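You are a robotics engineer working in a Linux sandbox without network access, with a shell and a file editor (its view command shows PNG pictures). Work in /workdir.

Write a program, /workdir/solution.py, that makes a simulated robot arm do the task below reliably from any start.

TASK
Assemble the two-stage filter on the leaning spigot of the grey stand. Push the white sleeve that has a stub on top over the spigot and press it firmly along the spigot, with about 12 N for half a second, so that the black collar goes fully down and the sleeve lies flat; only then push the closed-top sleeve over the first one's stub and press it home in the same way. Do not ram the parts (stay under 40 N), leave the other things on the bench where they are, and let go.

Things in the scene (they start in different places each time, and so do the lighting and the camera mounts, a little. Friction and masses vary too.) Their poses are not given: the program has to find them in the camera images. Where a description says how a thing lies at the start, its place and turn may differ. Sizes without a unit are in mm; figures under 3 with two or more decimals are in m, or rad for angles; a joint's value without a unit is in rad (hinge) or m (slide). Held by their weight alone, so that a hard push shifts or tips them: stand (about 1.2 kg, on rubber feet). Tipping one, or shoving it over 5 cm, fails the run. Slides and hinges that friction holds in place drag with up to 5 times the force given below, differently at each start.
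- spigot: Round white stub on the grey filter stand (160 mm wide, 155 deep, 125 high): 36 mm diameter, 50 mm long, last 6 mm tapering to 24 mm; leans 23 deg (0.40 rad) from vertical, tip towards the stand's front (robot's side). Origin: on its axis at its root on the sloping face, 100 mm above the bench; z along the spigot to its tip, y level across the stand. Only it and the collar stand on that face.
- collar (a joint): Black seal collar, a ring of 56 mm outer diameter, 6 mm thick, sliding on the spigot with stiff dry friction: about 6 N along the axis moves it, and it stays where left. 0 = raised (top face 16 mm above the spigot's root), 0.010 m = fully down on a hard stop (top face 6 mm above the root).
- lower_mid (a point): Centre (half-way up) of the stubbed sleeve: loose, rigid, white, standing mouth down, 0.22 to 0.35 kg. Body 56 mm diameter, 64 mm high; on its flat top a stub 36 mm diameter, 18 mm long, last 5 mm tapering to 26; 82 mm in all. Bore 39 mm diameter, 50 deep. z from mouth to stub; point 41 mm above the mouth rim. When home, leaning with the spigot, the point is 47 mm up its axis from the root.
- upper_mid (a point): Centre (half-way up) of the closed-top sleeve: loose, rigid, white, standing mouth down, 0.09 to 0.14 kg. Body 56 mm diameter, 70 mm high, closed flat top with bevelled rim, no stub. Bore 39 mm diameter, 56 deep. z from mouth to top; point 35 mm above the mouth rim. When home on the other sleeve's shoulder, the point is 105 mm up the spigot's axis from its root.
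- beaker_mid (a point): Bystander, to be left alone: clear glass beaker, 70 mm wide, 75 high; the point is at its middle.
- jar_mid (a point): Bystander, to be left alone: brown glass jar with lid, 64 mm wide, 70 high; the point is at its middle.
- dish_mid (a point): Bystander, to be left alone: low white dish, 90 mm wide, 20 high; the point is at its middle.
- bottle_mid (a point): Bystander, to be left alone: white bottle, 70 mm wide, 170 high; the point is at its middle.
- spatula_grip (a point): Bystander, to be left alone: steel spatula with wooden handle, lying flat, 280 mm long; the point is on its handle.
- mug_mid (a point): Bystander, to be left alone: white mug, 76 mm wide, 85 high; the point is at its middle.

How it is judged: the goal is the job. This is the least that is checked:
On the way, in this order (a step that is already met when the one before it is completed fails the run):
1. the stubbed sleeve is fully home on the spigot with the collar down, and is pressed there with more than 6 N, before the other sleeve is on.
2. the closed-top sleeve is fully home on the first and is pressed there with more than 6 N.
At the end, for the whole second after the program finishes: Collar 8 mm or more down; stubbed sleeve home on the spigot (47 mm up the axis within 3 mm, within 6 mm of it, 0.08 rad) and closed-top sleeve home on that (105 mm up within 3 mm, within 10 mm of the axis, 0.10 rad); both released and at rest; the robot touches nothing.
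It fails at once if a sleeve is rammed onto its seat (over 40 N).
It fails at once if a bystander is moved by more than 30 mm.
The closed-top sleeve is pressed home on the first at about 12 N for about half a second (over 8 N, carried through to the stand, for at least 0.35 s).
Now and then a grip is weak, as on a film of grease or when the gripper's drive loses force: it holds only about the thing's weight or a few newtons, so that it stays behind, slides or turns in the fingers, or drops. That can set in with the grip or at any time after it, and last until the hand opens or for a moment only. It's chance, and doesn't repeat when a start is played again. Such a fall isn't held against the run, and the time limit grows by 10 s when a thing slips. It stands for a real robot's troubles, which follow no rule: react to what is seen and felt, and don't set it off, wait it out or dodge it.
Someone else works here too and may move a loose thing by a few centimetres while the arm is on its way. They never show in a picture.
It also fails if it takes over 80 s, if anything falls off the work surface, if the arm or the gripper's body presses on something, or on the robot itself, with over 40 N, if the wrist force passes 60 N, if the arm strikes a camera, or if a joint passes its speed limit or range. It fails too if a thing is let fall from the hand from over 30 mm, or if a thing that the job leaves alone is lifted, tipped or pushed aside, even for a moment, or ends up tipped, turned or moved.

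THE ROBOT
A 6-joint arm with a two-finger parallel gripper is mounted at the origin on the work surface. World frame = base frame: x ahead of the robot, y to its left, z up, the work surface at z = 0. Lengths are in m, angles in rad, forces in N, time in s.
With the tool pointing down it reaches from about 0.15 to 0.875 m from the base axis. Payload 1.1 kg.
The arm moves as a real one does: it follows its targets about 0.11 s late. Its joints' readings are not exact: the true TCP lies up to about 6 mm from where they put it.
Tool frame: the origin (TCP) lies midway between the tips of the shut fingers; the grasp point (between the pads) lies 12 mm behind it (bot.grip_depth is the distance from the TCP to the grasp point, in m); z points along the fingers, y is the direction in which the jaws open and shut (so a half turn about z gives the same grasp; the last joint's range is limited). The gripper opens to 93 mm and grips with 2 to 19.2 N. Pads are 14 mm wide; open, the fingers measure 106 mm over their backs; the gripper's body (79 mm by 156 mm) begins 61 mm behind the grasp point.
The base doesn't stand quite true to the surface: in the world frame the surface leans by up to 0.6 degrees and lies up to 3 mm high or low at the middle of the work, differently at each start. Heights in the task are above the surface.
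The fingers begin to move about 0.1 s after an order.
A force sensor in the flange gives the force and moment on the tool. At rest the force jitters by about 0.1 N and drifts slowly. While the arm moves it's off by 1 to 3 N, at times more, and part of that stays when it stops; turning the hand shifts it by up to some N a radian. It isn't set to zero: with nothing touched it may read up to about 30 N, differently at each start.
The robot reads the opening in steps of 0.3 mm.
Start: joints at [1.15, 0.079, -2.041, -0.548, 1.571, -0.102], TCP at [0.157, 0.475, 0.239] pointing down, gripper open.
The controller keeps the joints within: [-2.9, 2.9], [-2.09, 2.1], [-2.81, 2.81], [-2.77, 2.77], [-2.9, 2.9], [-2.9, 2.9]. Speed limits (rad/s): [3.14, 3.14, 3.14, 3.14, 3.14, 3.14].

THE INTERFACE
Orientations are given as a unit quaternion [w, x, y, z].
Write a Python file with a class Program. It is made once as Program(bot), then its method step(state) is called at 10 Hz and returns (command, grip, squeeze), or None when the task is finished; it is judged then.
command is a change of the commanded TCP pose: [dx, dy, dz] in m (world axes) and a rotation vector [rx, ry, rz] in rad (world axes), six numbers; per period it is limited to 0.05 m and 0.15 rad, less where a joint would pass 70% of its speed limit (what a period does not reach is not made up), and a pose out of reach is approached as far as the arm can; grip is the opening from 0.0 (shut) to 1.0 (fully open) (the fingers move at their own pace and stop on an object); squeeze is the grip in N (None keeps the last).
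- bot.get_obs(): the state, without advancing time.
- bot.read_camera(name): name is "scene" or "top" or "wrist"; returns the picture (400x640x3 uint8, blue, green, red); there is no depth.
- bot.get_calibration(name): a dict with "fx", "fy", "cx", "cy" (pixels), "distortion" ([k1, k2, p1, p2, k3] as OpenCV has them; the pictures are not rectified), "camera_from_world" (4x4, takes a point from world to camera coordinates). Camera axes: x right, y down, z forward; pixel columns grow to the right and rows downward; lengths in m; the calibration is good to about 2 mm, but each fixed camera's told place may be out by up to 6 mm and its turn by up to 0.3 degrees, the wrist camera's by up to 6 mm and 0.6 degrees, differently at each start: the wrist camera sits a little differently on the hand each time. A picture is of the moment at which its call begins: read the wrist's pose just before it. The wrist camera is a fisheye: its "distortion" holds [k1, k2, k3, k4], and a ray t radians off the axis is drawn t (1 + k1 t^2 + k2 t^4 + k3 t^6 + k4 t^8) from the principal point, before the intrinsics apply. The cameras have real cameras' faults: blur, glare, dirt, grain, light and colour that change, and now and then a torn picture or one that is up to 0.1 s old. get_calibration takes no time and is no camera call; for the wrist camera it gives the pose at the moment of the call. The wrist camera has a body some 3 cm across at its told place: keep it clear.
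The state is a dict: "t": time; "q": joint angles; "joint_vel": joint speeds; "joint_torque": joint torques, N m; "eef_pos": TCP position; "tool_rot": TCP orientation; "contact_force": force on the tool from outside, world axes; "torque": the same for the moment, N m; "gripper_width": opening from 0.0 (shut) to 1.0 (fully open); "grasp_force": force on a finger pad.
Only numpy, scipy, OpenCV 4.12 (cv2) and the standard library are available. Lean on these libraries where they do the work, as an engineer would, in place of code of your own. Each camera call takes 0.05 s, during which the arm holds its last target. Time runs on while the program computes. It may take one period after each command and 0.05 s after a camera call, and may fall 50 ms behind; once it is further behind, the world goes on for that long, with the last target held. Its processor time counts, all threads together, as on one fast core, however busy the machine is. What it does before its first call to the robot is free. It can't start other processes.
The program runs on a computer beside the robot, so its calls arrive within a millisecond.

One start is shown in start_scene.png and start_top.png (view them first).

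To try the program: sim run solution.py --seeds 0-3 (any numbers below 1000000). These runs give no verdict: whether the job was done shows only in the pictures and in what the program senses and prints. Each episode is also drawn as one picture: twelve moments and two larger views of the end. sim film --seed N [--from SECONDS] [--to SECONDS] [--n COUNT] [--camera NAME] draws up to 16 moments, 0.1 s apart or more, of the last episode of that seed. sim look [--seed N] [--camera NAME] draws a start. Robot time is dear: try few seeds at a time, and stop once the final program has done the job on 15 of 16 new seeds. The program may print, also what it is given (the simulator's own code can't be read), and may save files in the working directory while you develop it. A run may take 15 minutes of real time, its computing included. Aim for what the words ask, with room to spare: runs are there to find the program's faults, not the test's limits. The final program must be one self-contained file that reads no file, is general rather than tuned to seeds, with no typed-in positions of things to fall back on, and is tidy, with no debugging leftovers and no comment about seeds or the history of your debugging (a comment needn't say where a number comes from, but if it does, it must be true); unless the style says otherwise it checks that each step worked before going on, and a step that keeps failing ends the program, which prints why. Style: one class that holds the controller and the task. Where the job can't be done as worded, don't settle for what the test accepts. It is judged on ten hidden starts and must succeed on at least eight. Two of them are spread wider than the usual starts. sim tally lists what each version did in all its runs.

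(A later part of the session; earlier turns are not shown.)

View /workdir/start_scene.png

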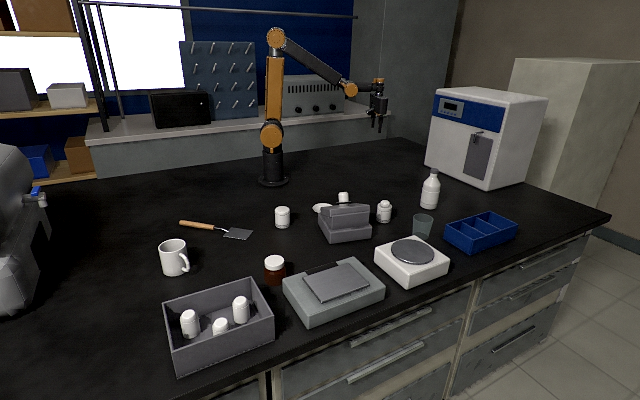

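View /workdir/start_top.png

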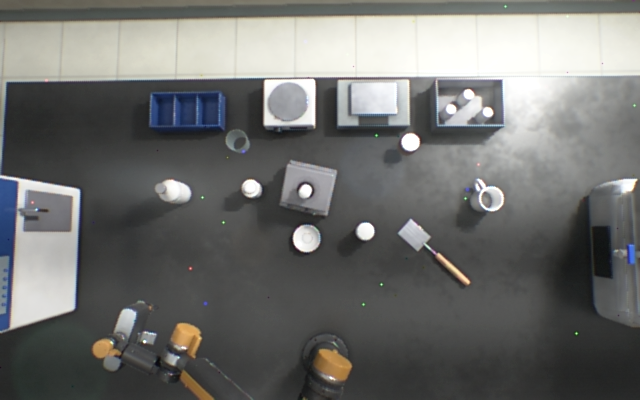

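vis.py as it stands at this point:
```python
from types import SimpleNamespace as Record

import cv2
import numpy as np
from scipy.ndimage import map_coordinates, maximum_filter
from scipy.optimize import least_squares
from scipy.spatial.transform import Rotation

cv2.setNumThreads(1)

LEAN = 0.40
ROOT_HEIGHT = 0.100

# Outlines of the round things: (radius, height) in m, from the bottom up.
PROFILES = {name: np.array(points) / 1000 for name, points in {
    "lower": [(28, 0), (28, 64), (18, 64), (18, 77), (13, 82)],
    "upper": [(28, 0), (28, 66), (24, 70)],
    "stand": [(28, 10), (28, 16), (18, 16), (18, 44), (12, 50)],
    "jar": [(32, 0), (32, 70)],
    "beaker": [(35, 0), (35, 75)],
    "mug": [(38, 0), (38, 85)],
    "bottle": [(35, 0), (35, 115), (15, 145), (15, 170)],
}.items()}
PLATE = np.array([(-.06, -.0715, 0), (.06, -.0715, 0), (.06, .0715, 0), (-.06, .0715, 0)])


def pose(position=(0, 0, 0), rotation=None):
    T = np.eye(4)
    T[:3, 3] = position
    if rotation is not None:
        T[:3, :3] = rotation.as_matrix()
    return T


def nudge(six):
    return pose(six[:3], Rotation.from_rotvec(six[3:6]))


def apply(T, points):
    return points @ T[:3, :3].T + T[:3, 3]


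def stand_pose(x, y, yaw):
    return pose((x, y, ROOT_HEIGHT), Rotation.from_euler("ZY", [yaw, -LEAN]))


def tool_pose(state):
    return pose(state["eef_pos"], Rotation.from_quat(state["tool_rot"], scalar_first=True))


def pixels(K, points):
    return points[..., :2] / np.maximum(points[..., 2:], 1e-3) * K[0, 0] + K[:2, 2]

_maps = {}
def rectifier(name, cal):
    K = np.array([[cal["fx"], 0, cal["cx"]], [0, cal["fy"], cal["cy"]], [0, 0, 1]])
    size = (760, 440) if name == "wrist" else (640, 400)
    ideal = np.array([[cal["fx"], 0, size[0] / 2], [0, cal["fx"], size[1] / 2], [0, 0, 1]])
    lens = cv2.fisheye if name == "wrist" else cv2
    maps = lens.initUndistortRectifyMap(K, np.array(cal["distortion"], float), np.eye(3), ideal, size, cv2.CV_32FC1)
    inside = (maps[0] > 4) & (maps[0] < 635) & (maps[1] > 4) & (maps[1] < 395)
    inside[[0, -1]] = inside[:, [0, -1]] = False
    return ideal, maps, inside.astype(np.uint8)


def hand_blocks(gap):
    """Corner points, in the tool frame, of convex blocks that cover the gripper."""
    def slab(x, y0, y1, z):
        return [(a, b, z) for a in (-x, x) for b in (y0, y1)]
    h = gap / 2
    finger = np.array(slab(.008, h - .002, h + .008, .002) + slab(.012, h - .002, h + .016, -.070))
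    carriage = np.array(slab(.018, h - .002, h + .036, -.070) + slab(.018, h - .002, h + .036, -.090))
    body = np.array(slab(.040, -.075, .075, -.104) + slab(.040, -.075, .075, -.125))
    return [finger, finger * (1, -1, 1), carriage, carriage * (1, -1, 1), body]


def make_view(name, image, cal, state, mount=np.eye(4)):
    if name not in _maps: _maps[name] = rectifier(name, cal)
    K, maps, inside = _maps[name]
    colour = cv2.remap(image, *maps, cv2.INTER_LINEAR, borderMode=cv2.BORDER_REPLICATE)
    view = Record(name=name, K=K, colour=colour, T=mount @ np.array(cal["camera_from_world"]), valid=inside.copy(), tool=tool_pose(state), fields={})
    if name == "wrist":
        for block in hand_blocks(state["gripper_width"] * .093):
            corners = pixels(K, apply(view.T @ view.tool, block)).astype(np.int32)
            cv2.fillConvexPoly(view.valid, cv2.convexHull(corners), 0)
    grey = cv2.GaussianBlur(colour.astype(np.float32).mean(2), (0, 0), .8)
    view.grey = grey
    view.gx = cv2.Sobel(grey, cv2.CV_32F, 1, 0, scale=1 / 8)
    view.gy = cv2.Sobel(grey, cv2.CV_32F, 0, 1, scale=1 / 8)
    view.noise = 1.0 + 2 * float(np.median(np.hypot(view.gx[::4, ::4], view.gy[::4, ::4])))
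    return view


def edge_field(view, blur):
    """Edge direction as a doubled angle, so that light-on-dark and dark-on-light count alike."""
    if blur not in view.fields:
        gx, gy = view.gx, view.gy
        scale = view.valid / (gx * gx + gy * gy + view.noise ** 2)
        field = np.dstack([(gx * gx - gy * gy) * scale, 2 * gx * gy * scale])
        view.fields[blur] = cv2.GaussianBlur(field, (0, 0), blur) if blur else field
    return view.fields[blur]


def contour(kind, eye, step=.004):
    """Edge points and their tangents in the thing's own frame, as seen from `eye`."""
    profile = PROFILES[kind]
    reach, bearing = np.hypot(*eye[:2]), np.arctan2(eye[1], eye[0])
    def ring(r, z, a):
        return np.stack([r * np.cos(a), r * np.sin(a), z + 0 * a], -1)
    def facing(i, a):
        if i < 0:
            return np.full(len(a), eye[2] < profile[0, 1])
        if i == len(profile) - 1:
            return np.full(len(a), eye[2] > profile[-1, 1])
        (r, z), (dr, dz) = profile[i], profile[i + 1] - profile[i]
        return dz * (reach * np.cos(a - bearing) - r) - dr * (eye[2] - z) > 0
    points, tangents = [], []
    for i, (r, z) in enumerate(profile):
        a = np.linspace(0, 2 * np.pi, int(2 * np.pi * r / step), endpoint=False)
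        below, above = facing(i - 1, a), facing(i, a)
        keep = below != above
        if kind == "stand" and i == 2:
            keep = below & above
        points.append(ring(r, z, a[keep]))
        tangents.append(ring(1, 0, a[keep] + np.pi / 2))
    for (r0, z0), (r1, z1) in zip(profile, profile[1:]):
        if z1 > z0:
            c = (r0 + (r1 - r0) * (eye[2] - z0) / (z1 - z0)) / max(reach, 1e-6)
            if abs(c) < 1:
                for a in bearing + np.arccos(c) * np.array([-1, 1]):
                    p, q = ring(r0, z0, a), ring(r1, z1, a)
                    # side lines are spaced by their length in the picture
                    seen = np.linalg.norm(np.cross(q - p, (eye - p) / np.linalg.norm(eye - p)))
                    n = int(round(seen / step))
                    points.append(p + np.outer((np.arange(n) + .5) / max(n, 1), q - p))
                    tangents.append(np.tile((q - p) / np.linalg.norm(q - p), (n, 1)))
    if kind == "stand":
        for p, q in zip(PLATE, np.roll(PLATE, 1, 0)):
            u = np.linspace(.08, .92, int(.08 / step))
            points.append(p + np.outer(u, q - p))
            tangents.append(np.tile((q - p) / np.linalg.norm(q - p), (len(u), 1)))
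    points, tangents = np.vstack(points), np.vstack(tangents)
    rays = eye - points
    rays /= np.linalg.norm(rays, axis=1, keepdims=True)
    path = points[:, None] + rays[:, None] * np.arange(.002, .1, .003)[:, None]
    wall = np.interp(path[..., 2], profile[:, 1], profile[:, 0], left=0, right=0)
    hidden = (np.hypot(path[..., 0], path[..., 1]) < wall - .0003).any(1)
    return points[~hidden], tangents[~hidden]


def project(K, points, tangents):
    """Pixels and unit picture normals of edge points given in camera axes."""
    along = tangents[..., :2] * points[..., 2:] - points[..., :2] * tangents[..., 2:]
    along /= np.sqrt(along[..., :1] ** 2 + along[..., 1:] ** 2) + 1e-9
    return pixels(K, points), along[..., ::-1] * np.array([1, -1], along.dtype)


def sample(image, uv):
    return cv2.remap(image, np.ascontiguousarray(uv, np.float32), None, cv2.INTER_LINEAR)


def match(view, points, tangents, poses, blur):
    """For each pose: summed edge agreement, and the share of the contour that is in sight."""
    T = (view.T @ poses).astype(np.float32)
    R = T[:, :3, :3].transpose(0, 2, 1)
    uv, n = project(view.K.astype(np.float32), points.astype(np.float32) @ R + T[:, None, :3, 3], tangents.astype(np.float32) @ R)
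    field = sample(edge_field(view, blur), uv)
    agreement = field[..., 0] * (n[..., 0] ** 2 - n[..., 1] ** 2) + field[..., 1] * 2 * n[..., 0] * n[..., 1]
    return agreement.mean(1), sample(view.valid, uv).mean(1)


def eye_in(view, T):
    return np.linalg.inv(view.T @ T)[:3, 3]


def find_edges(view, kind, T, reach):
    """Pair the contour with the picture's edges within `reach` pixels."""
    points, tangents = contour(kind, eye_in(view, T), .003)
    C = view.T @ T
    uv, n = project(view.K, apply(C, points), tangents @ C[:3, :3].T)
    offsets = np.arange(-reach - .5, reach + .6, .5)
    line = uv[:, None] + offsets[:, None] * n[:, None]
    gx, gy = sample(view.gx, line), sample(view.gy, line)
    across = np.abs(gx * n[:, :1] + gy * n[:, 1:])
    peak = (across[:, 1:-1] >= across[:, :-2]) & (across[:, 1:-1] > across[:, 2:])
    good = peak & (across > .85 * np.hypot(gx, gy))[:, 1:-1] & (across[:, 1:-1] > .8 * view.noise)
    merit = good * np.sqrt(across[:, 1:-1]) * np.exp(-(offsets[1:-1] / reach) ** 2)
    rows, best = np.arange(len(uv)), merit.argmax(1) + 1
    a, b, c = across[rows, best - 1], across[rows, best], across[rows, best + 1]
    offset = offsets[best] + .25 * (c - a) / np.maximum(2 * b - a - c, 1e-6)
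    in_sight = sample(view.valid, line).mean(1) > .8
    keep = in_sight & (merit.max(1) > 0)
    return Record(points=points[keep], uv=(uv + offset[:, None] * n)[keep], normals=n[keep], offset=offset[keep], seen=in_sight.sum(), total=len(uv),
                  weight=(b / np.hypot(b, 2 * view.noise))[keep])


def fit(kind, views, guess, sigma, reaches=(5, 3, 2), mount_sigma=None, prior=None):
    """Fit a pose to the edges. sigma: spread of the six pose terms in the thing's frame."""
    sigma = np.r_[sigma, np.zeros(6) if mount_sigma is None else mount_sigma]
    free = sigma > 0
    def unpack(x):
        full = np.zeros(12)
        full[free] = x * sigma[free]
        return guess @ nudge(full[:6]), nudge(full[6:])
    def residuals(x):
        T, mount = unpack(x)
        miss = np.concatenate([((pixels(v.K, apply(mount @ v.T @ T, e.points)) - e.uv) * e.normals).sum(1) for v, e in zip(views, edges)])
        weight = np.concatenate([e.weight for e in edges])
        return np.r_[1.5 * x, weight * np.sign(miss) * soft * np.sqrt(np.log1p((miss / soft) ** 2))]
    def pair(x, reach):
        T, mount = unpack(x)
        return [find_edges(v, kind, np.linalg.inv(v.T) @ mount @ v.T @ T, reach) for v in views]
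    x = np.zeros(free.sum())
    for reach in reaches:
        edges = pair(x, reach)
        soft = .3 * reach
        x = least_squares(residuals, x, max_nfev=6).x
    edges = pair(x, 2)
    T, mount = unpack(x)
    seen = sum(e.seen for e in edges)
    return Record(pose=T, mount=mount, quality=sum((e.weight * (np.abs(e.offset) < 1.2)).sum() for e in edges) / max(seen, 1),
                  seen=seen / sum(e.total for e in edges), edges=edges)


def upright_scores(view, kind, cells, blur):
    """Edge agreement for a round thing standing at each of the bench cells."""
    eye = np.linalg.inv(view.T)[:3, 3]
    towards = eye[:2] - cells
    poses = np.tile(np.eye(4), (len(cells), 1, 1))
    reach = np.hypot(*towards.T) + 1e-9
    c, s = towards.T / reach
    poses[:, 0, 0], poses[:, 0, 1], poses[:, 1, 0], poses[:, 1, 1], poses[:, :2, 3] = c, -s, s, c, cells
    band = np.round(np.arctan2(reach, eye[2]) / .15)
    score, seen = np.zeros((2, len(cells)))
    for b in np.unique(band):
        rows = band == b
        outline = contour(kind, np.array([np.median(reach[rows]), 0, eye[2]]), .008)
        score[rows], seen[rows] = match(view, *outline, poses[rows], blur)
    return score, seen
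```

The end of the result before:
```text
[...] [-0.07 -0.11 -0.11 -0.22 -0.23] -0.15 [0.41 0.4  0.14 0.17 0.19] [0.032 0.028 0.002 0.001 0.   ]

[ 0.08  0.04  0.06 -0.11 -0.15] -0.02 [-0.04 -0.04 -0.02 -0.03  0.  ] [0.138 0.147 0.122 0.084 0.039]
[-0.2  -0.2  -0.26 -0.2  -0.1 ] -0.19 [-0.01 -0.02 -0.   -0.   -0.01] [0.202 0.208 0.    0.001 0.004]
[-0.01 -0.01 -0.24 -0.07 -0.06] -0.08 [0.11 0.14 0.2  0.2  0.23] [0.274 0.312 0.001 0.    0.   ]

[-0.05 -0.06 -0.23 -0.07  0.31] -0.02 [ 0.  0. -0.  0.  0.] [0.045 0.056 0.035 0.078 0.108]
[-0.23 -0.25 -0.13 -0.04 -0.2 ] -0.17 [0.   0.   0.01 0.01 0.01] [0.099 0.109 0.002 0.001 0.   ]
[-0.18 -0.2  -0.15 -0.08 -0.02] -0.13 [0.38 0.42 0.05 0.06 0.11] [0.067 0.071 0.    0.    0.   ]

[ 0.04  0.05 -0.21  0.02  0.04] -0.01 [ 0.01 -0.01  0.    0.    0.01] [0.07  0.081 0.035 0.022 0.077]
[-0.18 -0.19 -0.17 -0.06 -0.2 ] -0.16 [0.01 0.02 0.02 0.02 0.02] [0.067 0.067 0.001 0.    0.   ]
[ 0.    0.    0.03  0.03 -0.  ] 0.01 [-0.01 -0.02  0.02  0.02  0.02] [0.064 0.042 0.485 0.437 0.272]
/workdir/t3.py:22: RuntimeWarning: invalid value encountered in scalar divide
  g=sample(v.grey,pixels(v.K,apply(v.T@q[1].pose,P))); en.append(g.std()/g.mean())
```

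```bash
cd /workdir; cat > solution.py <<'E'
"""Assemble the two-stage filter on the leaning spigot.

Things are found by fitting their known outlines to the edges in the camera pictures.
Each sleeve is picked, measured in the hand, slid on under force guidance and let go.
It is then pressed home with the shut fingertips, which does not depend on the grip and
measures the sleeve's height against an earlier touch of the spigot's tip.
"""
from types import SimpleNamespace as Record

import cv2
import numpy as np
from scipy.ndimage import maximum_filter
from scipy.optimize import least_squares
from scipy.spatial import cKDTree
from scipy.spatial.transform import Rotation

cv2.setNumThreads(1)

# Outlines of the round things as (radius, height), from the bottom up. "stand" is the raised
# collar and the spigot; "stack" is the lowered collar with the stubbed sleeve home on it.
PROFILES = {name: np.array(points) / 1000 for name, points in {
    "lower": [(28, 0), (28, 64), (18, 64), (18, 77), (13, 82)],
    "upper": [(28, 0), (28, 66), (24, 70)],
    "stand": [(28, 10), (28, 16), (18, 16), (18, 44), (12, 50)],
    "stack": [(28, 6), (28, 70), (18, 70), (18, 83), (13, 88)],
    "mug": [(38, 0), (38, 85)],
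    "bottle": [(35, 0), (35, 115), (15, 145), (15, 170)],
}.items()}
# Corners of the stand's sloping face in the spigot's frame, measured in wrist pictures.
PLATE = np.array([(-60, -71.5, 0), (60, -71.5, 0), (60, 71.5, 0), (-60, 71.5, 0)]) / 1000
LEAN = 0.40
ROOT_HEIGHT = 0.100
SPIGOT_LENGTH = 0.050
# Per sleeve: what it goes onto, that thing's tip and the mouth's seat (both up the axis from the root).
SLEEVES = {
    "lower": Record(label="stubbed sleeve", height=0.082, onto="stand", tip=0.050, seat=0.006),
    "upper": Record(label="closed-top sleeve", height=0.070, onto="stack", tip=0.088, seat=0.070),
}

PERIOD = 0.1
FULL_OPENING = 0.093
SLEEVE_WIDTH = 0.056
GRIP_FORCE = 19.2
GRIP_HEIGHT = 0.026      # fingertips above the sleeve's mouth
TRAVEL_HEIGHT = 0.22     # fingertips above the bench
PRESS_FORCE = 12.0
MOST_FORCE = 33.0        # for a stiff collar; with the sleeve's weight still below 40 N
ATTEMPTS = 4


# ---------------------------------------------------------------- geometry

def pose(position=(0, 0, 0), rotation=None):
    T = np.eye(4)
    T[:3, 3] = position
    if rotation is not None:
        T[:3, :3] = rotation.as_matrix()
    return T


def nudge(six):
    return pose(six[:3], Rotation.from_rotvec(six[3:]))


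def apply(T, points):
    return points @ T[:3, :3].T + T[:3, 3]


def difference(start, goal):
    """The command (shift and rotation vector, world axes) that leads from one pose to another."""
    turn = Rotation.from_matrix(goal[:3, :3] @ start[:3, :3].T)
    return np.r_[goal[:3, 3] - start[:3, 3], turn.as_rotvec()]


def pointing_down(position, yaw=0.0, pitch=0.0):
    return pose(position, Rotation.from_euler("YZX", [-pitch, yaw, np.pi]))


def raised(T, height):
    """The pose T, brought up to at least this height."""
    return pose((0, 0, max(0.0, height - T[2, 3]))) @ T


def tool_pose(state):
    return pose(state["eef_pos"], Rotation.from_quat(state["tool_rot"], scalar_first=True))


def bench_grid(x_range, y_range, step):
    return np.stack(np.meshgrid(np.arange(*x_range, step), np.arange(*y_range, step), indexing="ij"), -1)


def ring(radius, height, angle):
    return np.stack([radius * np.cos(angle), radius * np.sin(angle), height + 0 * angle], -1)


def hand_blocks(gap):
    """Corners, in the tool frame, of convex blocks that cover the gripper in the wrist picture."""
    def slab(half_width, y0, y1, z):
        return [(x, y, z) for x in (-half_width, half_width) for y in (y0, y1)]
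    y = gap / 2
    finger = np.array(slab(.008, y - .002, y + .008, .002) + slab(.012, y - .002, y + .016, -.070))
    carriage = np.array(slab(.018, y - .002, y + .036, -.070) + slab(.018, y - .002, y + .036, -.090))
    body = np.array(slab(.040, -.075, .075, -.104) + slab(.040, -.075, .075, -.125))
    return [finger, finger * (1, -1, 1), carriage, carriage * (1, -1, 1), body]


def contour(kind, eye, step):
    """Visible edge points and their tangents in the thing's own frame, as seen from `eye`."""
    profile = PROFILES[kind]
    reach, bearing = np.hypot(*eye[:2]), np.arctan2(eye[1], eye[0])
    points, tangents = [], []

    def facing(band, angle):
        if band < 0:
            return np.full(len(angle), eye[2] < profile[0, 1])
        if band == len(profile) - 1:
            return np.full(len(angle), eye[2] > profile[-1, 1])
        (r, z), (dr, dz) = profile[band], profile[band + 1] - profile[band]
        return dz * (reach * np.cos(angle - bearing) - r) > dr * (eye[2] - z)

    def add_line(p, q, fractions):
        points.append(p + np.outer(fractions, q - p))
        tangents.append(np.tile((q - p) / np.linalg.norm(q - p), (len(fractions), 1)))

    for i, (r, z) in enumerate(profile):
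        angle = np.linspace(0, 2 * np.pi, int(2 * np.pi * r / step), endpoint=False)
        below, above = facing(i - 1, angle), facing(i, angle)
        white_meets_black = (kind, i) == ("stand", 2)
        angle = angle[below & above if white_meets_black else below != above]
        points.append(ring(r, z, angle))
        tangents.append(ring(1, 0, angle + np.pi / 2))
    for (r0, z0), (r1, z1) in zip(profile, profile[1:]):
        cosine = (r0 + (r1 - r0) * (eye[2] - z0) / (z1 - z0)) / (reach + 1e-9) if z1 > z0 else 1
        if abs(cosine) < 1:
            for angle in bearing + np.arccos(cosine) * np.array([-1, 1]):
                p, q = ring(r0, z0, angle), ring(r1, z1, angle)
                count = round(np.linalg.norm(np.cross(q - p, eye - p)) / np.linalg.norm(eye - p) / step)
                add_line(p, q, (np.arange(count) + .5) / max(count, 1))
    if kind in ("stand", "stack"):
        for p, q in zip(PLATE, np.roll(PLATE, 1, 0)):
            add_line(p, q, np.linspace(.08, .92, int(.08 / step)))

    points, tangents = np.vstack(points), np.vstack(tangents)
    rays = (eye - points) / np.linalg.norm(eye - points, axis=1, keepdims=True)
    path = points[:, None] + rays[:, None] * np.arange(.002, .12, .003)[:, None]
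    wall = np.interp(path[..., 2], profile[:, 1], profile[:, 0], left=0, right=0)
    hidden = (np.hypot(path[..., 0], path[..., 1]) < wall - .0003).any(1)
    return points[~hidden], tangents[~hidden]


# ---------------------------------------------------------------- vision

def make_lens(name, calibration):
    """Maps that turn a camera's pictures into those of an ideal pinhole camera."""
    fx, fy, cx, cy = (calibration[key] for key in ("fx", "fy", "cx", "cy"))
    model, size = (cv2.fisheye, (760, 440)) if name == "wrist" else (cv2, (640, 400))
    K = np.array([[fx, 0, size[0] / 2], [0, fx, size[1] / 2], [0, 0, 1]])
    maps = model.initUndistortRectifyMap(np.array([[fx, 0, cx], [0, fy, cy], [0, 0, 1]]),
                                         np.array(calibration["distortion"], float), np.eye(3), K, size, cv2.CV_32FC1)
    inside = (maps[0] > 4) & (maps[0] < 635) & (maps[1] > 4) & (maps[1] < 395)
    return Record(K=K, maps=maps, inside=inside.astype(np.uint8))


def make_view(lens, picture, camera_from_world):
    colour = cv2.remap(picture, *lens.maps, cv2.INTER_LINEAR, borderMode=cv2.BORDER_REPLICATE)
    grey = cv2.GaussianBlur(cv2.cvtColor(colour, cv2.COLOR_BGR2GRAY).astype(np.float32), (0, 0), .8)
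    gx = cv2.Sobel(grey, cv2.CV_32F, 1, 0, scale=1 / 8)
    gy = cv2.Sobel(grey, cv2.CV_32F, 0, 1, scale=1 / 8)
    noise = 1 + 2 * float(np.median(np.hypot(gx[::4, ::4], gy[::4, ::4])))
    return Record(K=lens.K, T=camera_from_world, colour=colour, grey=grey, gx=gx, gy=gy, noise=noise,
                  valid=lens.inside.copy(), fields={})


def pixels(K, points):
    return points[..., :2] / np.maximum(points[..., 2:], 1e-3) * K[0, 0] + K[:2, 2]


def project(K, points, tangents):
    """Pixels and unit picture normals of edge points given in camera axes."""
    along = tangents[..., :2] * points[..., 2:] - points[..., :2] * tangents[..., 2:]
    along /= np.sqrt(along[..., :1] ** 2 + along[..., 1:] ** 2) + 1e-9
    return pixels(K, points), along[..., ::-1] * np.array([1, -1], along.dtype)


def sample(image, uv):
    return cv2.remap(image, np.ascontiguousarray(uv, np.float32), None, cv2.INTER_LINEAR)


def blank_out(view, points):
    """Ignore the part of a view that the convex hull of these world points covers."""
    cv2.fillConvexPoly(view.valid, cv2.convexHull(pixels(view.K, apply(view.T, points)).astype(np.int32)), 0)
    view.fields.clear()


def eye_in(view, T):
    return np.linalg.inv(view.T @ T)[:3, 3]


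def edge_field(view, blur):
    """Edge direction as a doubled angle, so that light-on-dark and dark-on-light count alike."""
    if blur not in view.fields:
        gx, gy = view.gx, view.gy
        scale = view.valid / (gx * gx + gy * gy + view.noise ** 2)
        view.fields[blur] = cv2.GaussianBlur(np.dstack([(gx * gx - gy * gy) * scale, 2 * gx * gy * scale]), (0, 0), blur)
    return view.fields[blur]


def match(view, outline, poses, blur):
    """For each pose: how well the outline agrees with the picture, and the share of it in sight."""
    T = (view.T @ poses).astype(np.float32)
    points, tangents = (part.astype(np.float32) @ T[:, :3, :3].transpose(0, 2, 1) for part in outline)
    uv, n = project(view.K.astype(np.float32), points + T[:, None, :3, 3], tangents)
    field = sample(edge_field(view, blur), uv)
    agreement = field[..., 0] * (n[..., 0] ** 2 - n[..., 1] ** 2) + field[..., 1] * 2 * n[..., 0] * n[..., 1]
    return agreement.mean(1), sample(view.valid, uv).mean(1)


def upright_peaks(views, kind, grid, count, bench=0.0):
    """The best places (score, pose) on the grid for a round thing standing on the bench."""
    cells = grid.reshape(-1, 2)
    total, sight = np.zeros((2, *grid.shape[:2]))
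    for view in views:
        eye = eye_in(view, pose((0, 0, bench)))
        reach = np.hypot(*(eye[:2] - cells).T) + 1e-9
        poses = np.tile(pose((0, 0, bench)), (len(cells), 1, 1))
        poses[:, :2, 0] = (eye[:2] - cells) / reach[:, None]
        poses[:, :2, 1] = poses[:, 1::-1, 0] * (-1, 1)
        poses[:, :2, 3] = cells
        # cells that are seen at much the same slant share one outline, turned to face the camera
        slant = np.round(np.arctan2(reach, eye[2]) / .15)
        score, seen = np.zeros((2, len(cells)))
        for value in np.unique(slant):
            rows = slant == value
            outline = contour(kind, np.array([np.median(reach[rows]), 0, eye[2]]), .008)
            score[rows], seen[rows] = match(view, outline, poses[rows], 1.2 if eye[2] < .6 else .7)
        score = score.reshape(total.shape)
        total += .8 * maximum_filter(score, 3) + .2 * score
        sight += seen.reshape(total.shape)
    total /= np.maximum(sight, .6 * len(views))
    peaks = sorted(map(tuple, np.argwhere(total == maximum_filter(total, 13))), key=lambda cell: -total[cell])
    return [(total[cell], pose((*grid[cell], bench))) for cell in peaks[:count]]


def find_edges(view, kind, T, reach):
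    """Pair a thing's outline with the picture's edges within `reach` pixels."""
    points, tangents = contour(kind, eye_in(view, T), .003)
    C = view.T @ T
    uv, n = project(view.K, apply(C, points), tangents @ C[:3, :3].T)
    offsets = np.arange(-reach - .5, reach + .6, .5)
    line = uv[:, None] + offsets[:, None] * n[:, None]
    gx, gy = sample(view.gx, line), sample(view.gy, line)
    across = np.abs(gx * n[:, :1] + gy * n[:, 1:])
    inner = across[:, 1:-1]
    is_edge = ((inner >= across[:, :-2]) & (inner > across[:, 2:])
               & (inner > .85 * np.hypot(gx, gy)[:, 1:-1]) & (inner > .8 * view.noise))
    merit = is_edge * np.sqrt(inner) * np.exp(-(offsets[1:-1] / reach) ** 2)
    best = merit.argmax(1) + 1
    before, peak, after = (across[np.arange(len(uv)), best + k] for k in (-1, 0, 1))
    offset = offsets[best] + .25 * (after - before) / np.maximum(2 * peak - before - after, 1e-6)
    in_sight = sample(view.valid, line).mean(1) > .8
    keep = in_sight & (merit.max(1) > 0)
    return Record(points=points[keep], uv=(uv + offset[:, None] * n)[keep], normals=n[keep], offset=offset[keep],
                  weight=(peak / np.hypot(peak, 2 * view.noise))[keep], seen=in_sight.sum(), total=len(uv))


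def fit(kind, views, guess, spread, reaches=(5, 3, 2), mount_spread=(0,) * 6):
    """Fit a pose, and if asked a correction of the camera's mount, to the edges in the views.

    The spreads say how far each shift and turn (in the thing's or the camera's frame) may be
    out; 0 holds it fixed. `quality` is the share of the outline that lies on an edge.
    """
    spread = np.r_[spread, mount_spread]
    free = spread > 0

    def unpack(x):
        terms = np.zeros(12)
        terms[free] = x * spread[free]
        return guess @ nudge(terms[:6]), nudge(terms[6:])

    def pair(x, reach):
        T, mount = unpack(x)
        return [find_edges(view, kind, np.linalg.inv(view.T) @ mount @ view.T @ T, reach) for view in views]

    def residuals(x, edges, soft):
        T, mount = unpack(x)
        miss = np.concatenate([((pixels(view.K, apply(mount @ view.T @ T, e.points)) - e.uv) * e.normals).sum(1)
                               for view, e in zip(views, edges)])
        # Cauchy loss on the edges alone: the prior has to stay quadratic
        miss = np.sign(miss) * soft * np.sqrt(np.log1p((miss / soft) ** 2))
        return np.r_[1.5 * x, np.concatenate([e.weight for e in edges]) * miss]

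    x = np.zeros(free.sum())
    for reach in reaches:
        x = least_squares(residuals, x, args=(pair(x, reach), .3 * reach), max_nfev=6).x
    edges = pair(x, 2)
    T, mount = unpack(x)
    seen = max(sum(e.seen for e in edges), .4 * sum(e.total for e in edges))
    return Record(pose=T, mount=mount, quality=sum(e.weight[np.abs(e.offset) < 1.2].sum() for e in edges) / seen)


def find_stand(views, grid, yaws):
    """The spigot's frame that agrees best with the views, over a grid of places and turns."""
    cells = grid.reshape(-1, 2)
    outline = contour("stand", np.array([0, 0, 1.0]), .01)
    found = []
    for yaw in yaws:
        poses = np.tile(pose((0, 0, ROOT_HEIGHT), Rotation.from_euler("ZY", [yaw, -LEAN])), (len(cells), 1, 1))
        poses[:, :2, 3] = cells
        score = sum(match(view, outline, poses, 1.5)[0] for view in views)
        found.append((score.max(), poses[score.argmax()]))
    return max(found, key=lambda item: item[0])[1]


def colours_at(view, T, points):
    """The picture's colours at those of a thing's points that are in sight."""
    uv = pixels(view.K, apply(view.T @ T, points))[None]
    return sample(view.colour, uv)[0][sample(view.valid, uv)[0] > 0].astype(float)


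def brownness(views, T):
    """How much redder than blue a standing thing's wall is: near 0 for the white sleeves."""
    values = []
    for view in views:
        eye = eye_in(view, T)
        angles = np.arctan2(eye[1], eye[0]) + np.linspace(-.5, .5, 5)
        wall = colours_at(view, T, np.vstack([ring(.028, z, angles) for z in (.02, .03, .04)]))
        if len(wall) > 8:
            blue, _, red = np.median(wall, 0)
            values.append((red - blue) / (red + blue + 20))
    return np.mean(values) if values else 0.0


def stubbiness(views, T):
    """Larger for the stubbed sleeve, whose outline differs and whose top is not evenly lit."""
    angles = np.linspace(0, 2 * np.pi, 20, endpoint=False)
    face = np.vstack([ring(r, .07, angles) for r in (.008, .012, .016, .019)])
    values = []
    for view in views:
        lower, upper = (fit(kind, [view], T, (.003, .003, .002, 0, 0, 0), (3, 2)) for kind in SLEEVES)
        top = colours_at(view, upper.pose, face).sum(1)
        if len(top) > 60:
            values.append(lower.quality - upper.quality + 3 * min(top.std() / (top.mean() + 1), .1))
    return np.mean(values) if values else 0.0


# ---------------------------------------------------------------- controller and task

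class Program:
    """The task is one generator: each `yield` hands one period's command to the arm."""

    def __init__(self, bot):
        self.bot = bot
        self.lenses = {name: make_lens(name, bot.get_calibration(name)) for name in ("top", "scene", "wrist")}
        self.state = None
        self.target = None          # the commanded tool pose
        self.opening = FULL_OPENING
        self.mount = np.eye(4)      # correction of the wrist camera's told pose
        self.stand = None           # the spigot's frame
        self.root_height = None     # of the spigot's root, by touch
        self.bench = 0.0
        self.places = {}            # where the sleeves stand
        self.obstacles = []         # (x, y, radius, height) of the bystanders
        self.in_hand = None         # the held sleeve's pose in the tool frame
        self.task = self.assemble()

    def step(self, state):
        self.state = state
        if self.target is None:
            self.target = tool_pose(state)
        try:
            command = next(self.task)
        except StopIteration:
            return None
        except RuntimeError as reason:
            print(f"Giving up: {reason}")
            return None
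        self.target[:3, :3] = Rotation.from_rotvec(command[3:]).as_matrix() @ self.target[:3, :3]
        self.target[:3, 3] += command[:3]
        return command, self.opening / FULL_OPENING, GRIP_FORCE

    def report(self, text):
        print(f"{self.state['t']:5.1f} s  {text}")

    # ------------------------------------------------------------ motion

    @property
    def tool(self):
        return tool_pose(self.state)

    @property
    def gap(self):
        return self.state["gripper_width"] * FULL_OPENING

    def wait(self, seconds):
        for _ in range(round(seconds / PERIOD)):
            yield np.zeros(6)

    def settle(self):
        yield from self.wait(.2)
        for _ in range(6):
            if np.abs(self.state["joint_vel"]).max() < .02:
                break
            yield np.zeros(6)

    def move(self, *goals, speed=.45, acceleration=1.6, stop=None):
        """Move through the goals with rounded corners. Returns False if `stop()` cut it short."""
        legs, start, begin = [], self.target.copy(), 0.0
        for goal in goals:
            leg = difference(start, goal)
            length = max(np.linalg.norm(leg[:3]), np.linalg.norm(leg[3:]) * .3)
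            duration = max(1.5 * length / speed, np.sqrt(6 * length / acceleration), PERIOD)
            legs.append((leg, begin, duration))
            start, begin = goal, begin + duration
            if goal is not goals[-1]:
                begin -= min(.3, .4 * duration)
        origin = self.target.copy()
        end = max(begin + duration for _, begin, duration in legs)
        for t in np.arange(PERIOD, end + PERIOD, PERIOD):
            point = origin.copy()
            for leg, begin, duration in legs:
                u = np.clip((t - begin) / duration, 0, 1)
                part = nudge(leg * u * u * (3 - 2 * u))
                point[:3, :3] = part[:3, :3] @ point[:3, :3]
                point[:3, 3] += part[:3, 3]
            yield difference(self.target, point)
            if stop and stop():
                return False
        yield from self.settle()
        # the controller drops what exceeds its limits, so make up any shortfall
        for _ in range(12):
            short = difference(self.tool, goals[-1])
            size = max(np.linalg.norm(short[:3]), np.linalg.norm(short[3:]) * .15)
            if size < .003:
                return True
            self.target = self.tool
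            yield short * min(1, .015 / size)
            yield from self.settle()
        raise RuntimeError("the arm cannot reach the pose it needs")

    def set_fingers(self, opening):
        self.opening = opening
        yield from self.wait(.2)
        for _ in range(20):
            before = self.gap
            yield np.zeros(6)
            if abs(self.gap - before) < .0005:
                break

    def resting_force(self):
        readings = []
        for _ in range(2):
            yield np.zeros(6)
            readings.append(self.state["contact_force"])
        return np.mean(readings, 0)

    def on_axis(self, height, spin):
        """The tool pointing down the spigot's axis, its tip this far up from the root."""
        return self.stand @ pointing_down((0, 0, height), spin)

    def height_on_axis(self):
        return apply(np.linalg.inv(self.stand), self.state["eef_pos"])[2]

    # ------------------------------------------------------------ seeing

    def look(self, name="wrist"):
        state = self.bot.get_obs()
        T = np.array(self.bot.get_calibration(name)["camera_from_world"])
        view = make_view(self.lenses[name], self.bot.read_camera(name), self.mount @ T if name == "wrist" else T)
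        view.tool = tool_pose(state)
        if name == "wrist":
            for block in hand_blocks(state["gripper_width"] * FULL_OPENING):
                blank_out(view, apply(view.tool, block))
        return view

    def survey(self):
        """Find everything, and calibrate the wrist camera's mount on the stand."""
        fixed = [self.look("top"), self.look("scene")]
        views = []
        for position, yaw in (((.40, .20, .28), .9), ((.42, 0, .32), 0), ((.40, -.20, .28), -.9)):
            yield from self.move(pointing_down(position, yaw, .3))
            views.append(self.look())
        guess = find_stand([fixed[0], views[1]], bench_grid((.35, .78), (-.35, .35), .01), np.arange(-.8, .81, .1))
        guess = find_stand(views, bench_grid(guess[0, 3] + (-.02, .02), guess[1, 3] + (-.02, .02), .004) if False else
                           guess[:2, 3] + bench_grid((-.016, .017), (-.016, .017), .004), np.arange(-.8, .81, .04))
        found = fit("stand", views, guess, (.01, .01, .004, .01, .01, .05), (5, 4, 3, 2), (.004,) * 3 + (.007,) * 3)
        if found.quality < .4:
            raise RuntimeError("the stand was not found")
        self.stand, self.mount = found.pose, found.mount
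        self.bench = self.stand[2, 3] - ROOT_HEIGHT
        for view in views:
            view.T = self.mount @ view.T
        self.report(f"stand at {self.stand[:3, 3].round(3)}, match {found.quality:.2f} mount {self.mount[:3,3]}")
        self.find_sleeves(fixed, views)

    def find_sleeves(self, fixed, views):
        grid = bench_grid((.2, .78), (-.62, .62), .007)
        things = []
        for score, guess in upright_peaks(fixed + views, "upper", grid, 8, self.bench):
            if score > .35 and np.hypot(*(guess - self.stand)[:2, 3]) > .085:
                best = max((fit(kind, views, guess, (.01, .01, .003, 0, 0, 0)) for kind in SLEEVES), key=lambda f: f.quality)
                things.append((score + best.quality - 4 * max(0, brownness(fixed[1:] + views, best.pose) - .03), best.pose))
        things.sort(key=lambda thing: -thing[0])
        self.report(str([(round(s, 2), T[:3, 3].round(3)) for s, T in things]))
        if len(things) < 2 or things[1][0] < .7:
            raise RuntimeError("the two sleeves were not found")
        pair = sorted((T for _, T in things[:2]), key=lambda T: -stubbiness(views, T))
        self.places = dict(zip(SLEEVES, pair))
        self.obstacles = [(*T[:2, 3], .036, .08) for _, T in things[2:]]
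        for kind, radius in (("mug", .065), ("bottle", .036)):
            for score, T in upright_peaks(fixed + views[::2], kind, grid[::2, ::2], 2 if kind == "mug" else 1, self.bench):
                if score > .4 and all(np.hypot(*(T - sleeve)[:2, 3]) > .05 for sleeve in pair):
                    self.obstacles.append((*T[:2, 3], radius, PROFILES[kind][-1, 1]))
        self.report(f"sleeves at {pair[0][:2, 3].round(3)} and {pair[1][:2, 3].round(3)} {np.round(self.obstacles, 2).tolist()}")

    def find_again(self, kind, span):
        """Look for a standing sleeve within `span` of where it was. Returns how far it has moved, or None."""
        views = [self.look()]
        grid = self.places[kind][:2, 3] + bench_grid((-span, span), (-span, span), .003)
        guesses = upright_peaks(views, kind, grid, 2, self.places[kind][2, 3])
        found = max((fit(kind, views, T, (.01, .01, .001, 0, 0, 0), (6, 4, 2)) for _, T in guesses), key=lambda f: f.quality)
        moved = np.hypot(*(found.pose - self.places[kind])[:2, 3])
        self.report(f"again {kind} q {found.quality:.2f} {(found.pose - self.places[kind])[:3, 3]}")
        if found.quality < .35:
            return None
        self.places[kind] = found.pose
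        return moved

    def find_seat(self, kind, views):
        """Measure the stand again, which may have been moved."""
        model = SLEEVES[kind].onto
        cells = bench_grid((-.06, .06), (-.06, .06), .003).reshape(-1, 2)
        poses = np.tile(self.stand, (len(cells), 1, 1))
        poses[:, :2, 3] += cells
        score = sum(match(view, contour(model, eye_in(view, self.stand), .006), poses, 2.0)[0] for view in views)
        found = max((fit(model, views, guess, (.005, .005, .002, .005, .005, .03)) for guess in (self.stand, poses[score.argmax()])),
                    key=lambda f: f.quality)
        self.report(f"seat q {found.quality:.2f} {difference(self.stand, found.pose)}")
        return found

    def measure_in_hand(self, kind, view):
        """Measure where the sleeve sits in the fingers. Returns False if it is not seen there."""
        found = fit(kind, [view], view.tool @ self.in_hand, (.003, .002, .004, .005, .04, 0), (7, 4, 2))
        self.in_hand = np.linalg.inv(view.tool) @ found.pose
        self.report(f"in hand q {found.quality:.2f} {self.in_hand[:3, 3]} {self.in_hand[:2, 2]} gap {self.gap:.4f} {self.state['grasp_force']:.1f}")
        return found.quality > .35

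    # ------------------------------------------------------------ picking

    def grasp_yaw(self, kind):
        """The hand's turn that keeps fingers, body and camera clearest of their neighbours."""
        angles = np.linspace(0, 2 * np.pi, 24)
        others = self.obstacles + [(*T[:2, 3], .028, .082) for name, T in self.places.items() if name != kind]
        cloud = [ring(radius, z, angles) + (x, y, 0) for x, y, radius, height in others for z in np.arange(height, 0, -.015)]
        outside = np.array([(x, y, z) for x in np.linspace(-.085, .085, 13) for y in np.linspace(-.08, .08, 13) for z in (0, -.03)])
        top = apply(self.stand, np.vstack([outside] + [ring(.028, z, angles) for z in (.03, .06, .088)]))
        tree = cKDTree(np.vstack(cloud + [top, top * (1, 1, .5)]))
        hand = np.array([(x, y, -z) for x in (-.012, .012) for y in (-.055, .055) for z in (0, .025, .05)]
                        + [(x, y, -.072) for x in np.linspace(-.04, .04, 5) for y in np.linspace(-.078, .078, 9)]
                        + [(x, y, -z) for x in (.06, .095) for y in (-.03, .005) for z in (.125, .15)])
        grasp = self.places[kind][:3, 3] + (0, 0, GRIP_HEIGHT)

        def merit(yaw):
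            clearance = tree.query(apply(pointing_down(grasp, yaw), hand))[0].min()
            return min(clearance, .035) - .004 * abs(yaw)
        return max(np.linspace(-2, 2, 21), key=merit)

    def pick(self, kind):
        """Grasp a sleeve and lift it a little. Returns whether it came along."""
        self.opening = FULL_OPENING
        for _ in range(ATTEMPTS):
            yaw = self.grasp_yaw(kind)

            def above(height, back=0.0):
                return pointing_down(self.places[kind][:3, 3] + (0, 0, height), yaw) @ pose((-back, 0, 0))
            hover = above(.125)
            if np.hypot(*(hover - self.target)[:2, 3]) > .06:
                yield from self.move(raised(self.target, TRAVEL_HEIGHT), raised(hover, TRAVEL_HEIGHT), hover)
            else:
                yield from self.move(raised(self.target, hover[2, 3]), hover)
            moved = self.find_again(kind, .07)
            if moved is None:
                raise RuntimeError(f"the {SLEEVES[kind].label} is no longer in sight")
            if moved > .012:
                continue
            zero = self.state["contact_force"]
            if (yield from self.move(above(.10), above(GRIP_HEIGHT), speed=.12,
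                                     stop=lambda: np.linalg.norm(self.state["contact_force"] - zero) > 8)):
                moved = self.find_again(kind, .03)
                if moved is not None and moved < .004:
                    break
        else:
            raise RuntimeError(f"could not get the fingers around the {SLEEVES[kind].label}")
        yield from self.set_fingers(0)
        self.in_hand = np.linalg.inv(self.tool) @ self.places[kind]
        self.in_hand[:3, :3] = np.diag([1, -1, -1])
        self.measure_in_hand(kind, self.look())
        zero = yield from self.resting_force()
        yield from self.move(pose((0, 0, .02)) @ self.target)
        self.report(f"weight {(yield from self.resting_force()) - zero}")
        return self.measure_in_hand(kind, self.look())

    # ------------------------------------------------------------ fitting and pressing

    def touch_spigot(self):
        self.opening = 0
        yield from self.move(self.on_axis(SPIGOT_LENGTH + .06, 0) @ pose((-.03, 0, 0)))
        self.stand = self.find_seat("lower", [self.look()]).pose
        yield from self.move(self.on_axis(SPIGOT_LENGTH + .012, 0))
        zero = yield from self.resting_force()
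        axis = self.stand[:3, 2]
        for _ in range(60):
            force = (self.state["contact_force"] - zero) @ axis
            self.report(f"touch {self.height_on_axis()*1000:.2f} {apply(np.linalg.inv(self.stand), self.target[:3,3])[2]*1000:.2f} {force:.2f}")
            if force > 5:
                break
            yield np.r_[-axis * .0007, 0, 0, 0]
        for _ in range(5):
            yield np.zeros(6)
            force = (self.state["contact_force"] - zero) @ axis
            self.report(f"touch {self.height_on_axis()*1000:.2f} {apply(np.linalg.inv(self.stand), self.target[:3,3])[2]*1000:.2f} {force:.2f}")
        self.root_height = self.height_on_axis() - SPIGOT_LENGTH

    def slide_on(self, kind):
        sleeve = SLEEVES[kind]

        def holding(mouth, back=0.0):
            return self.stand @ pose((-back, 0, mouth)) @ np.linalg.inv(self.in_hand)
        view_pose = holding(sleeve.tip + .03, .04)
        height = view_pose[2, 3] + .01
        yield from self.move(raised(self.target, height), raised(view_pose, height), view_pose, speed=.35, acceleration=1.2)
        view = self.look()
        self.measure_in_hand(kind, view)
        angles = np.linspace(0, 2 * np.pi, 16)
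        blank_out(view, apply(view.tool @ self.in_hand, np.vstack([ring(.031, z, angles) for z in (-.002, sleeve.height)])))
        self.stand = self.find_seat(kind, [view]).pose
        yield from self.move(holding(sleeve.tip + .02), holding(sleeve.tip + .006))
        self.measure_in_hand(kind, self.look())
        zero = yield from self.resting_force()
        R = self.stand[:3, :3]
        for _ in range(80):
            force = R.T @ (self.state["contact_force"] - zero)
            mouth = apply(np.linalg.inv(self.stand), (self.tool @ self.in_hand)[:3, 3])
            self.report(f"slide {mouth * 1000} {force}")
            if force[2] > 6:
                break
            sideways = np.sign(force[:2]) * np.maximum(np.abs(force[:2]) - 1, 0) * .00008
            yield np.r_[R @ np.r_[sideways, -(.002 if mouth[2] > sleeve.seat + .02 else .0008)], 0, 0, 0]
        yield from self.set_fingers(.08)

    def press(self, kind):
        sleeve = SLEEVES[kind]
        top = sleeve.seat + sleeve.height
        yield from self.move(self.on_axis(top + .02, 0))
        yield from self.set_fingers(0)
        zero = yield from self.resting_force()
        axis = self.stand[:3, 2]
        for _ in range(60):
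            force = (self.state["contact_force"] - zero) @ axis
            left = self.height_on_axis() - self.root_height - top
            self.report(f"press {left*1000:.2f} {(apply(np.linalg.inv(self.stand), self.target[:3,3])[2]-self.root_height - top)*1000:.2f} {force:.2f}")
            goal = PRESS_FORCE if left < .002 else MOST_FORCE
            yield np.r_[-axis * np.clip((goal - force) * .00004, -.001, .0006), 0, 0, 0]
        yield from self.move(self.on_axis(top + .03, 0))

    def assemble(self):
        yield from self.survey()
        yield from self.touch_spigot()
        yield from self.move(self.on_axis(SPIGOT_LENGTH + .03, 0))
        for kind in SLEEVES:
            yield from self.pick(kind)
            yield from self.slide_on(kind)
            yield from self.press(kind)
E
python3 - <<'E'
s=open('/workdir/solution.py').read()
s=s.replace('''bench_grid(guess[0, 3] + (-.02, .02), guess[1, 3] + (-.02, .02), .004) if False else
                           ''','')
open('/workdir/solution.py','w').write(s)
E
cat > hook.txt <<'E'

import pickle as _pk, os as _os, time as _time
np.set_printoptions(precision=4, suppress=True, linewidth=170)
_P = Program
class _Bot:
    def __init__(s, b, rec): s.b=b; s.rec=rec; s.grip_depth=b.grip_depth
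    def get_obs(s): s.o=s.b.get_obs(); return s.o
    def get_calibration(s,n): s.c=s.b.get_calibration(n); return s.c
    def read_camera(s,n):
        im=s.b.read_camera(n); s.rec.append((n,s.o,s.c,im)); return im
_fit=fit; _fits=[]; _rec=[]; _idx={}
_mv=make_view
def make_view(*a):
    v=_mv(*a); v.idx=len(_rec)-1; return v
def fit(kind,views,guess,*a,**k):
    f=_fit(kind,views,guess,*a,**k); _fits.append((kind,[(v.idx,f.mount@v.T) for v in views],guess,f.pose,f.quality)); return f
class Program(_P):
    def __init__(s,bot):
        s.log=[]; s.txt=[]; _rec.clear(); _fits.clear(); _P.__init__(s,_Bot(bot,_rec)); s.name=None
    def report(s,t): s.txt.append(f"{s.state['t']:5.1f} {t}"); (t.split()[0] in ('touch','slide','press','dbg')) or _P.report(s,t)
    def save(s):
        s.name=s.name or 'd/r_%.3f_%.3f'%tuple(s.first)
        _pk.dump((_rec,s.log,_fits),open(s.name+'.pkl','wb')); open(s.name+'.txt','w').write('\n'.join(s.txt)+'\n'); print(s.name)
    def step(s,st):
        if not s.log: s.first=(_time.time()%100000,0)
        try: r=_P.step(s,st)
        except Exception: s.save(); raise
        s.log.append((st,s.target.copy()))
        if r is None or (st['t']>78 and s.name is None): s.save()
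        return r
E
cat > dev.sh <<'E'
cat solution.py hook.txt > dev.py; sim run dev.py --seeds $1
E
sh dev.sh 3
```

```text
seed 3: ran (55.66 s, 1.11 s of it while the program computed)
  peaks (forces smoothed over 0.04 s; joint_speed as a share of its limit): {'wrist_N': 12.55, 'joint_speed': 0.6}; upsets: ['lower_stage was moved 25 mm at 12.7 s']
  printed:
      4.3 s  stand at [ 0.617 -0.086  0.101], match 0.80 mount [0.0003 0.0013 0.0001]
      4.3 s  [(np.float64(1.66), array([0.407, 0.251, 0.001])), (np.float64(1.48), array([ 0.587, -0.391, -0.002])), (np.float64(1.0), array([0.587, 0.517, 0.001])), (np.float64(0.93), array([0.714, 0.283, 0.01 ])), (np.float64(0.77), array([ 0.586, -0.566,  0.001])), (np.float64(0.37), array([ 0.673, -0.277,  0.001]))]
      4.3 s  sleeves at [ 0.587 -0.391] and [0.407 0.251] [[0.59, 0.52, 0.04, 0.08], [0.71, 0.28, 0.04, 0.08], [0.59, -0.57, 0.04, 0.08], [0.67, -0.28, 0.04, 0.08], [0.59, 0.51, 0.06, 0.08], [0.58, -0.55, 0.06, 0.08], [0.59, 0.51, 0.04, 0.17]]
      6.8 s  seat q 0.80 [ 0.004  -0.0016  0.0027  0.0003  0.0005  0.0013]
     13.8 s  again lower q 0.63 [-0.0104  0.0177 -0.0003]
     15.2 s  again lower q 0.64 [ 0.0003  0.0002 -0.0004]
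     16.6 s  again lower q 0.75 [ 0.0007 -0.0004 -0.001 ]
     17.1 s  in hand q 0.81 [0.0002 0.     0.0274] [0.0111 0.0005] gap 0.0562 19.2
     18.0 s  weight [ 0.0552  0.2199 -2.3262]
     18.0 s  in hand q 0.82 [ 0.0004 -0.0001  0.0272] [0.0105 0.0011] gap 0.0562 19.2
     20.2 s  in hand q 0.67 [0.0003 0.0002 0.0273] [0.0088 0.0006] gap 0.0562 19.2
     20.2 s  seat q 0.76 [-0.0003 -0.0001 -0.0004  0.0011 -0.0003 -0.0002]
     20.9 s  in hand q 0.66 [0.0006 0.     0.0269] [0.0087 0.001 ] gap 0.0562 19.2
     35.5 s  again upper q 0.72 [ 0.0049  0.0009 -0.0009]
     36.9 s  again upper q 0.64 [-0.0009 -0.0002 -0.0008]
     37.4 s  in hand q 0.93 [-0.0019  0.0004  0.0299] [ 0.022  -0.0007] gap 0.0553 19.0
     38.3 s  weight [ 0.0571  0.0054 -0.7738]
     38.3 s  in hand q 0.96 [-0.0015  0.0003  0.0295] [ 0.025  -0.0014] gap 0.0553 19.0
     40.9 s  in hand q 0.87 [-0.0017  0.0003  0.0292] [ 0.0373 -0.0016] gap 0.0553 19.0
     40.9 s  seat q 0.74 [-0.0011  0.0005  0.0015 -0.0021 -0.0016  0.0002]
     41.6 s  in hand q 0.83 [-0.0022  0.0005  0.0296] [ 0.0408 -0.0023] gap 0.0553 19.0
    d/r_23659.171_0.000
seed 3 drawn, picture: /workdir/pics/film_8_3.png
1 run
```

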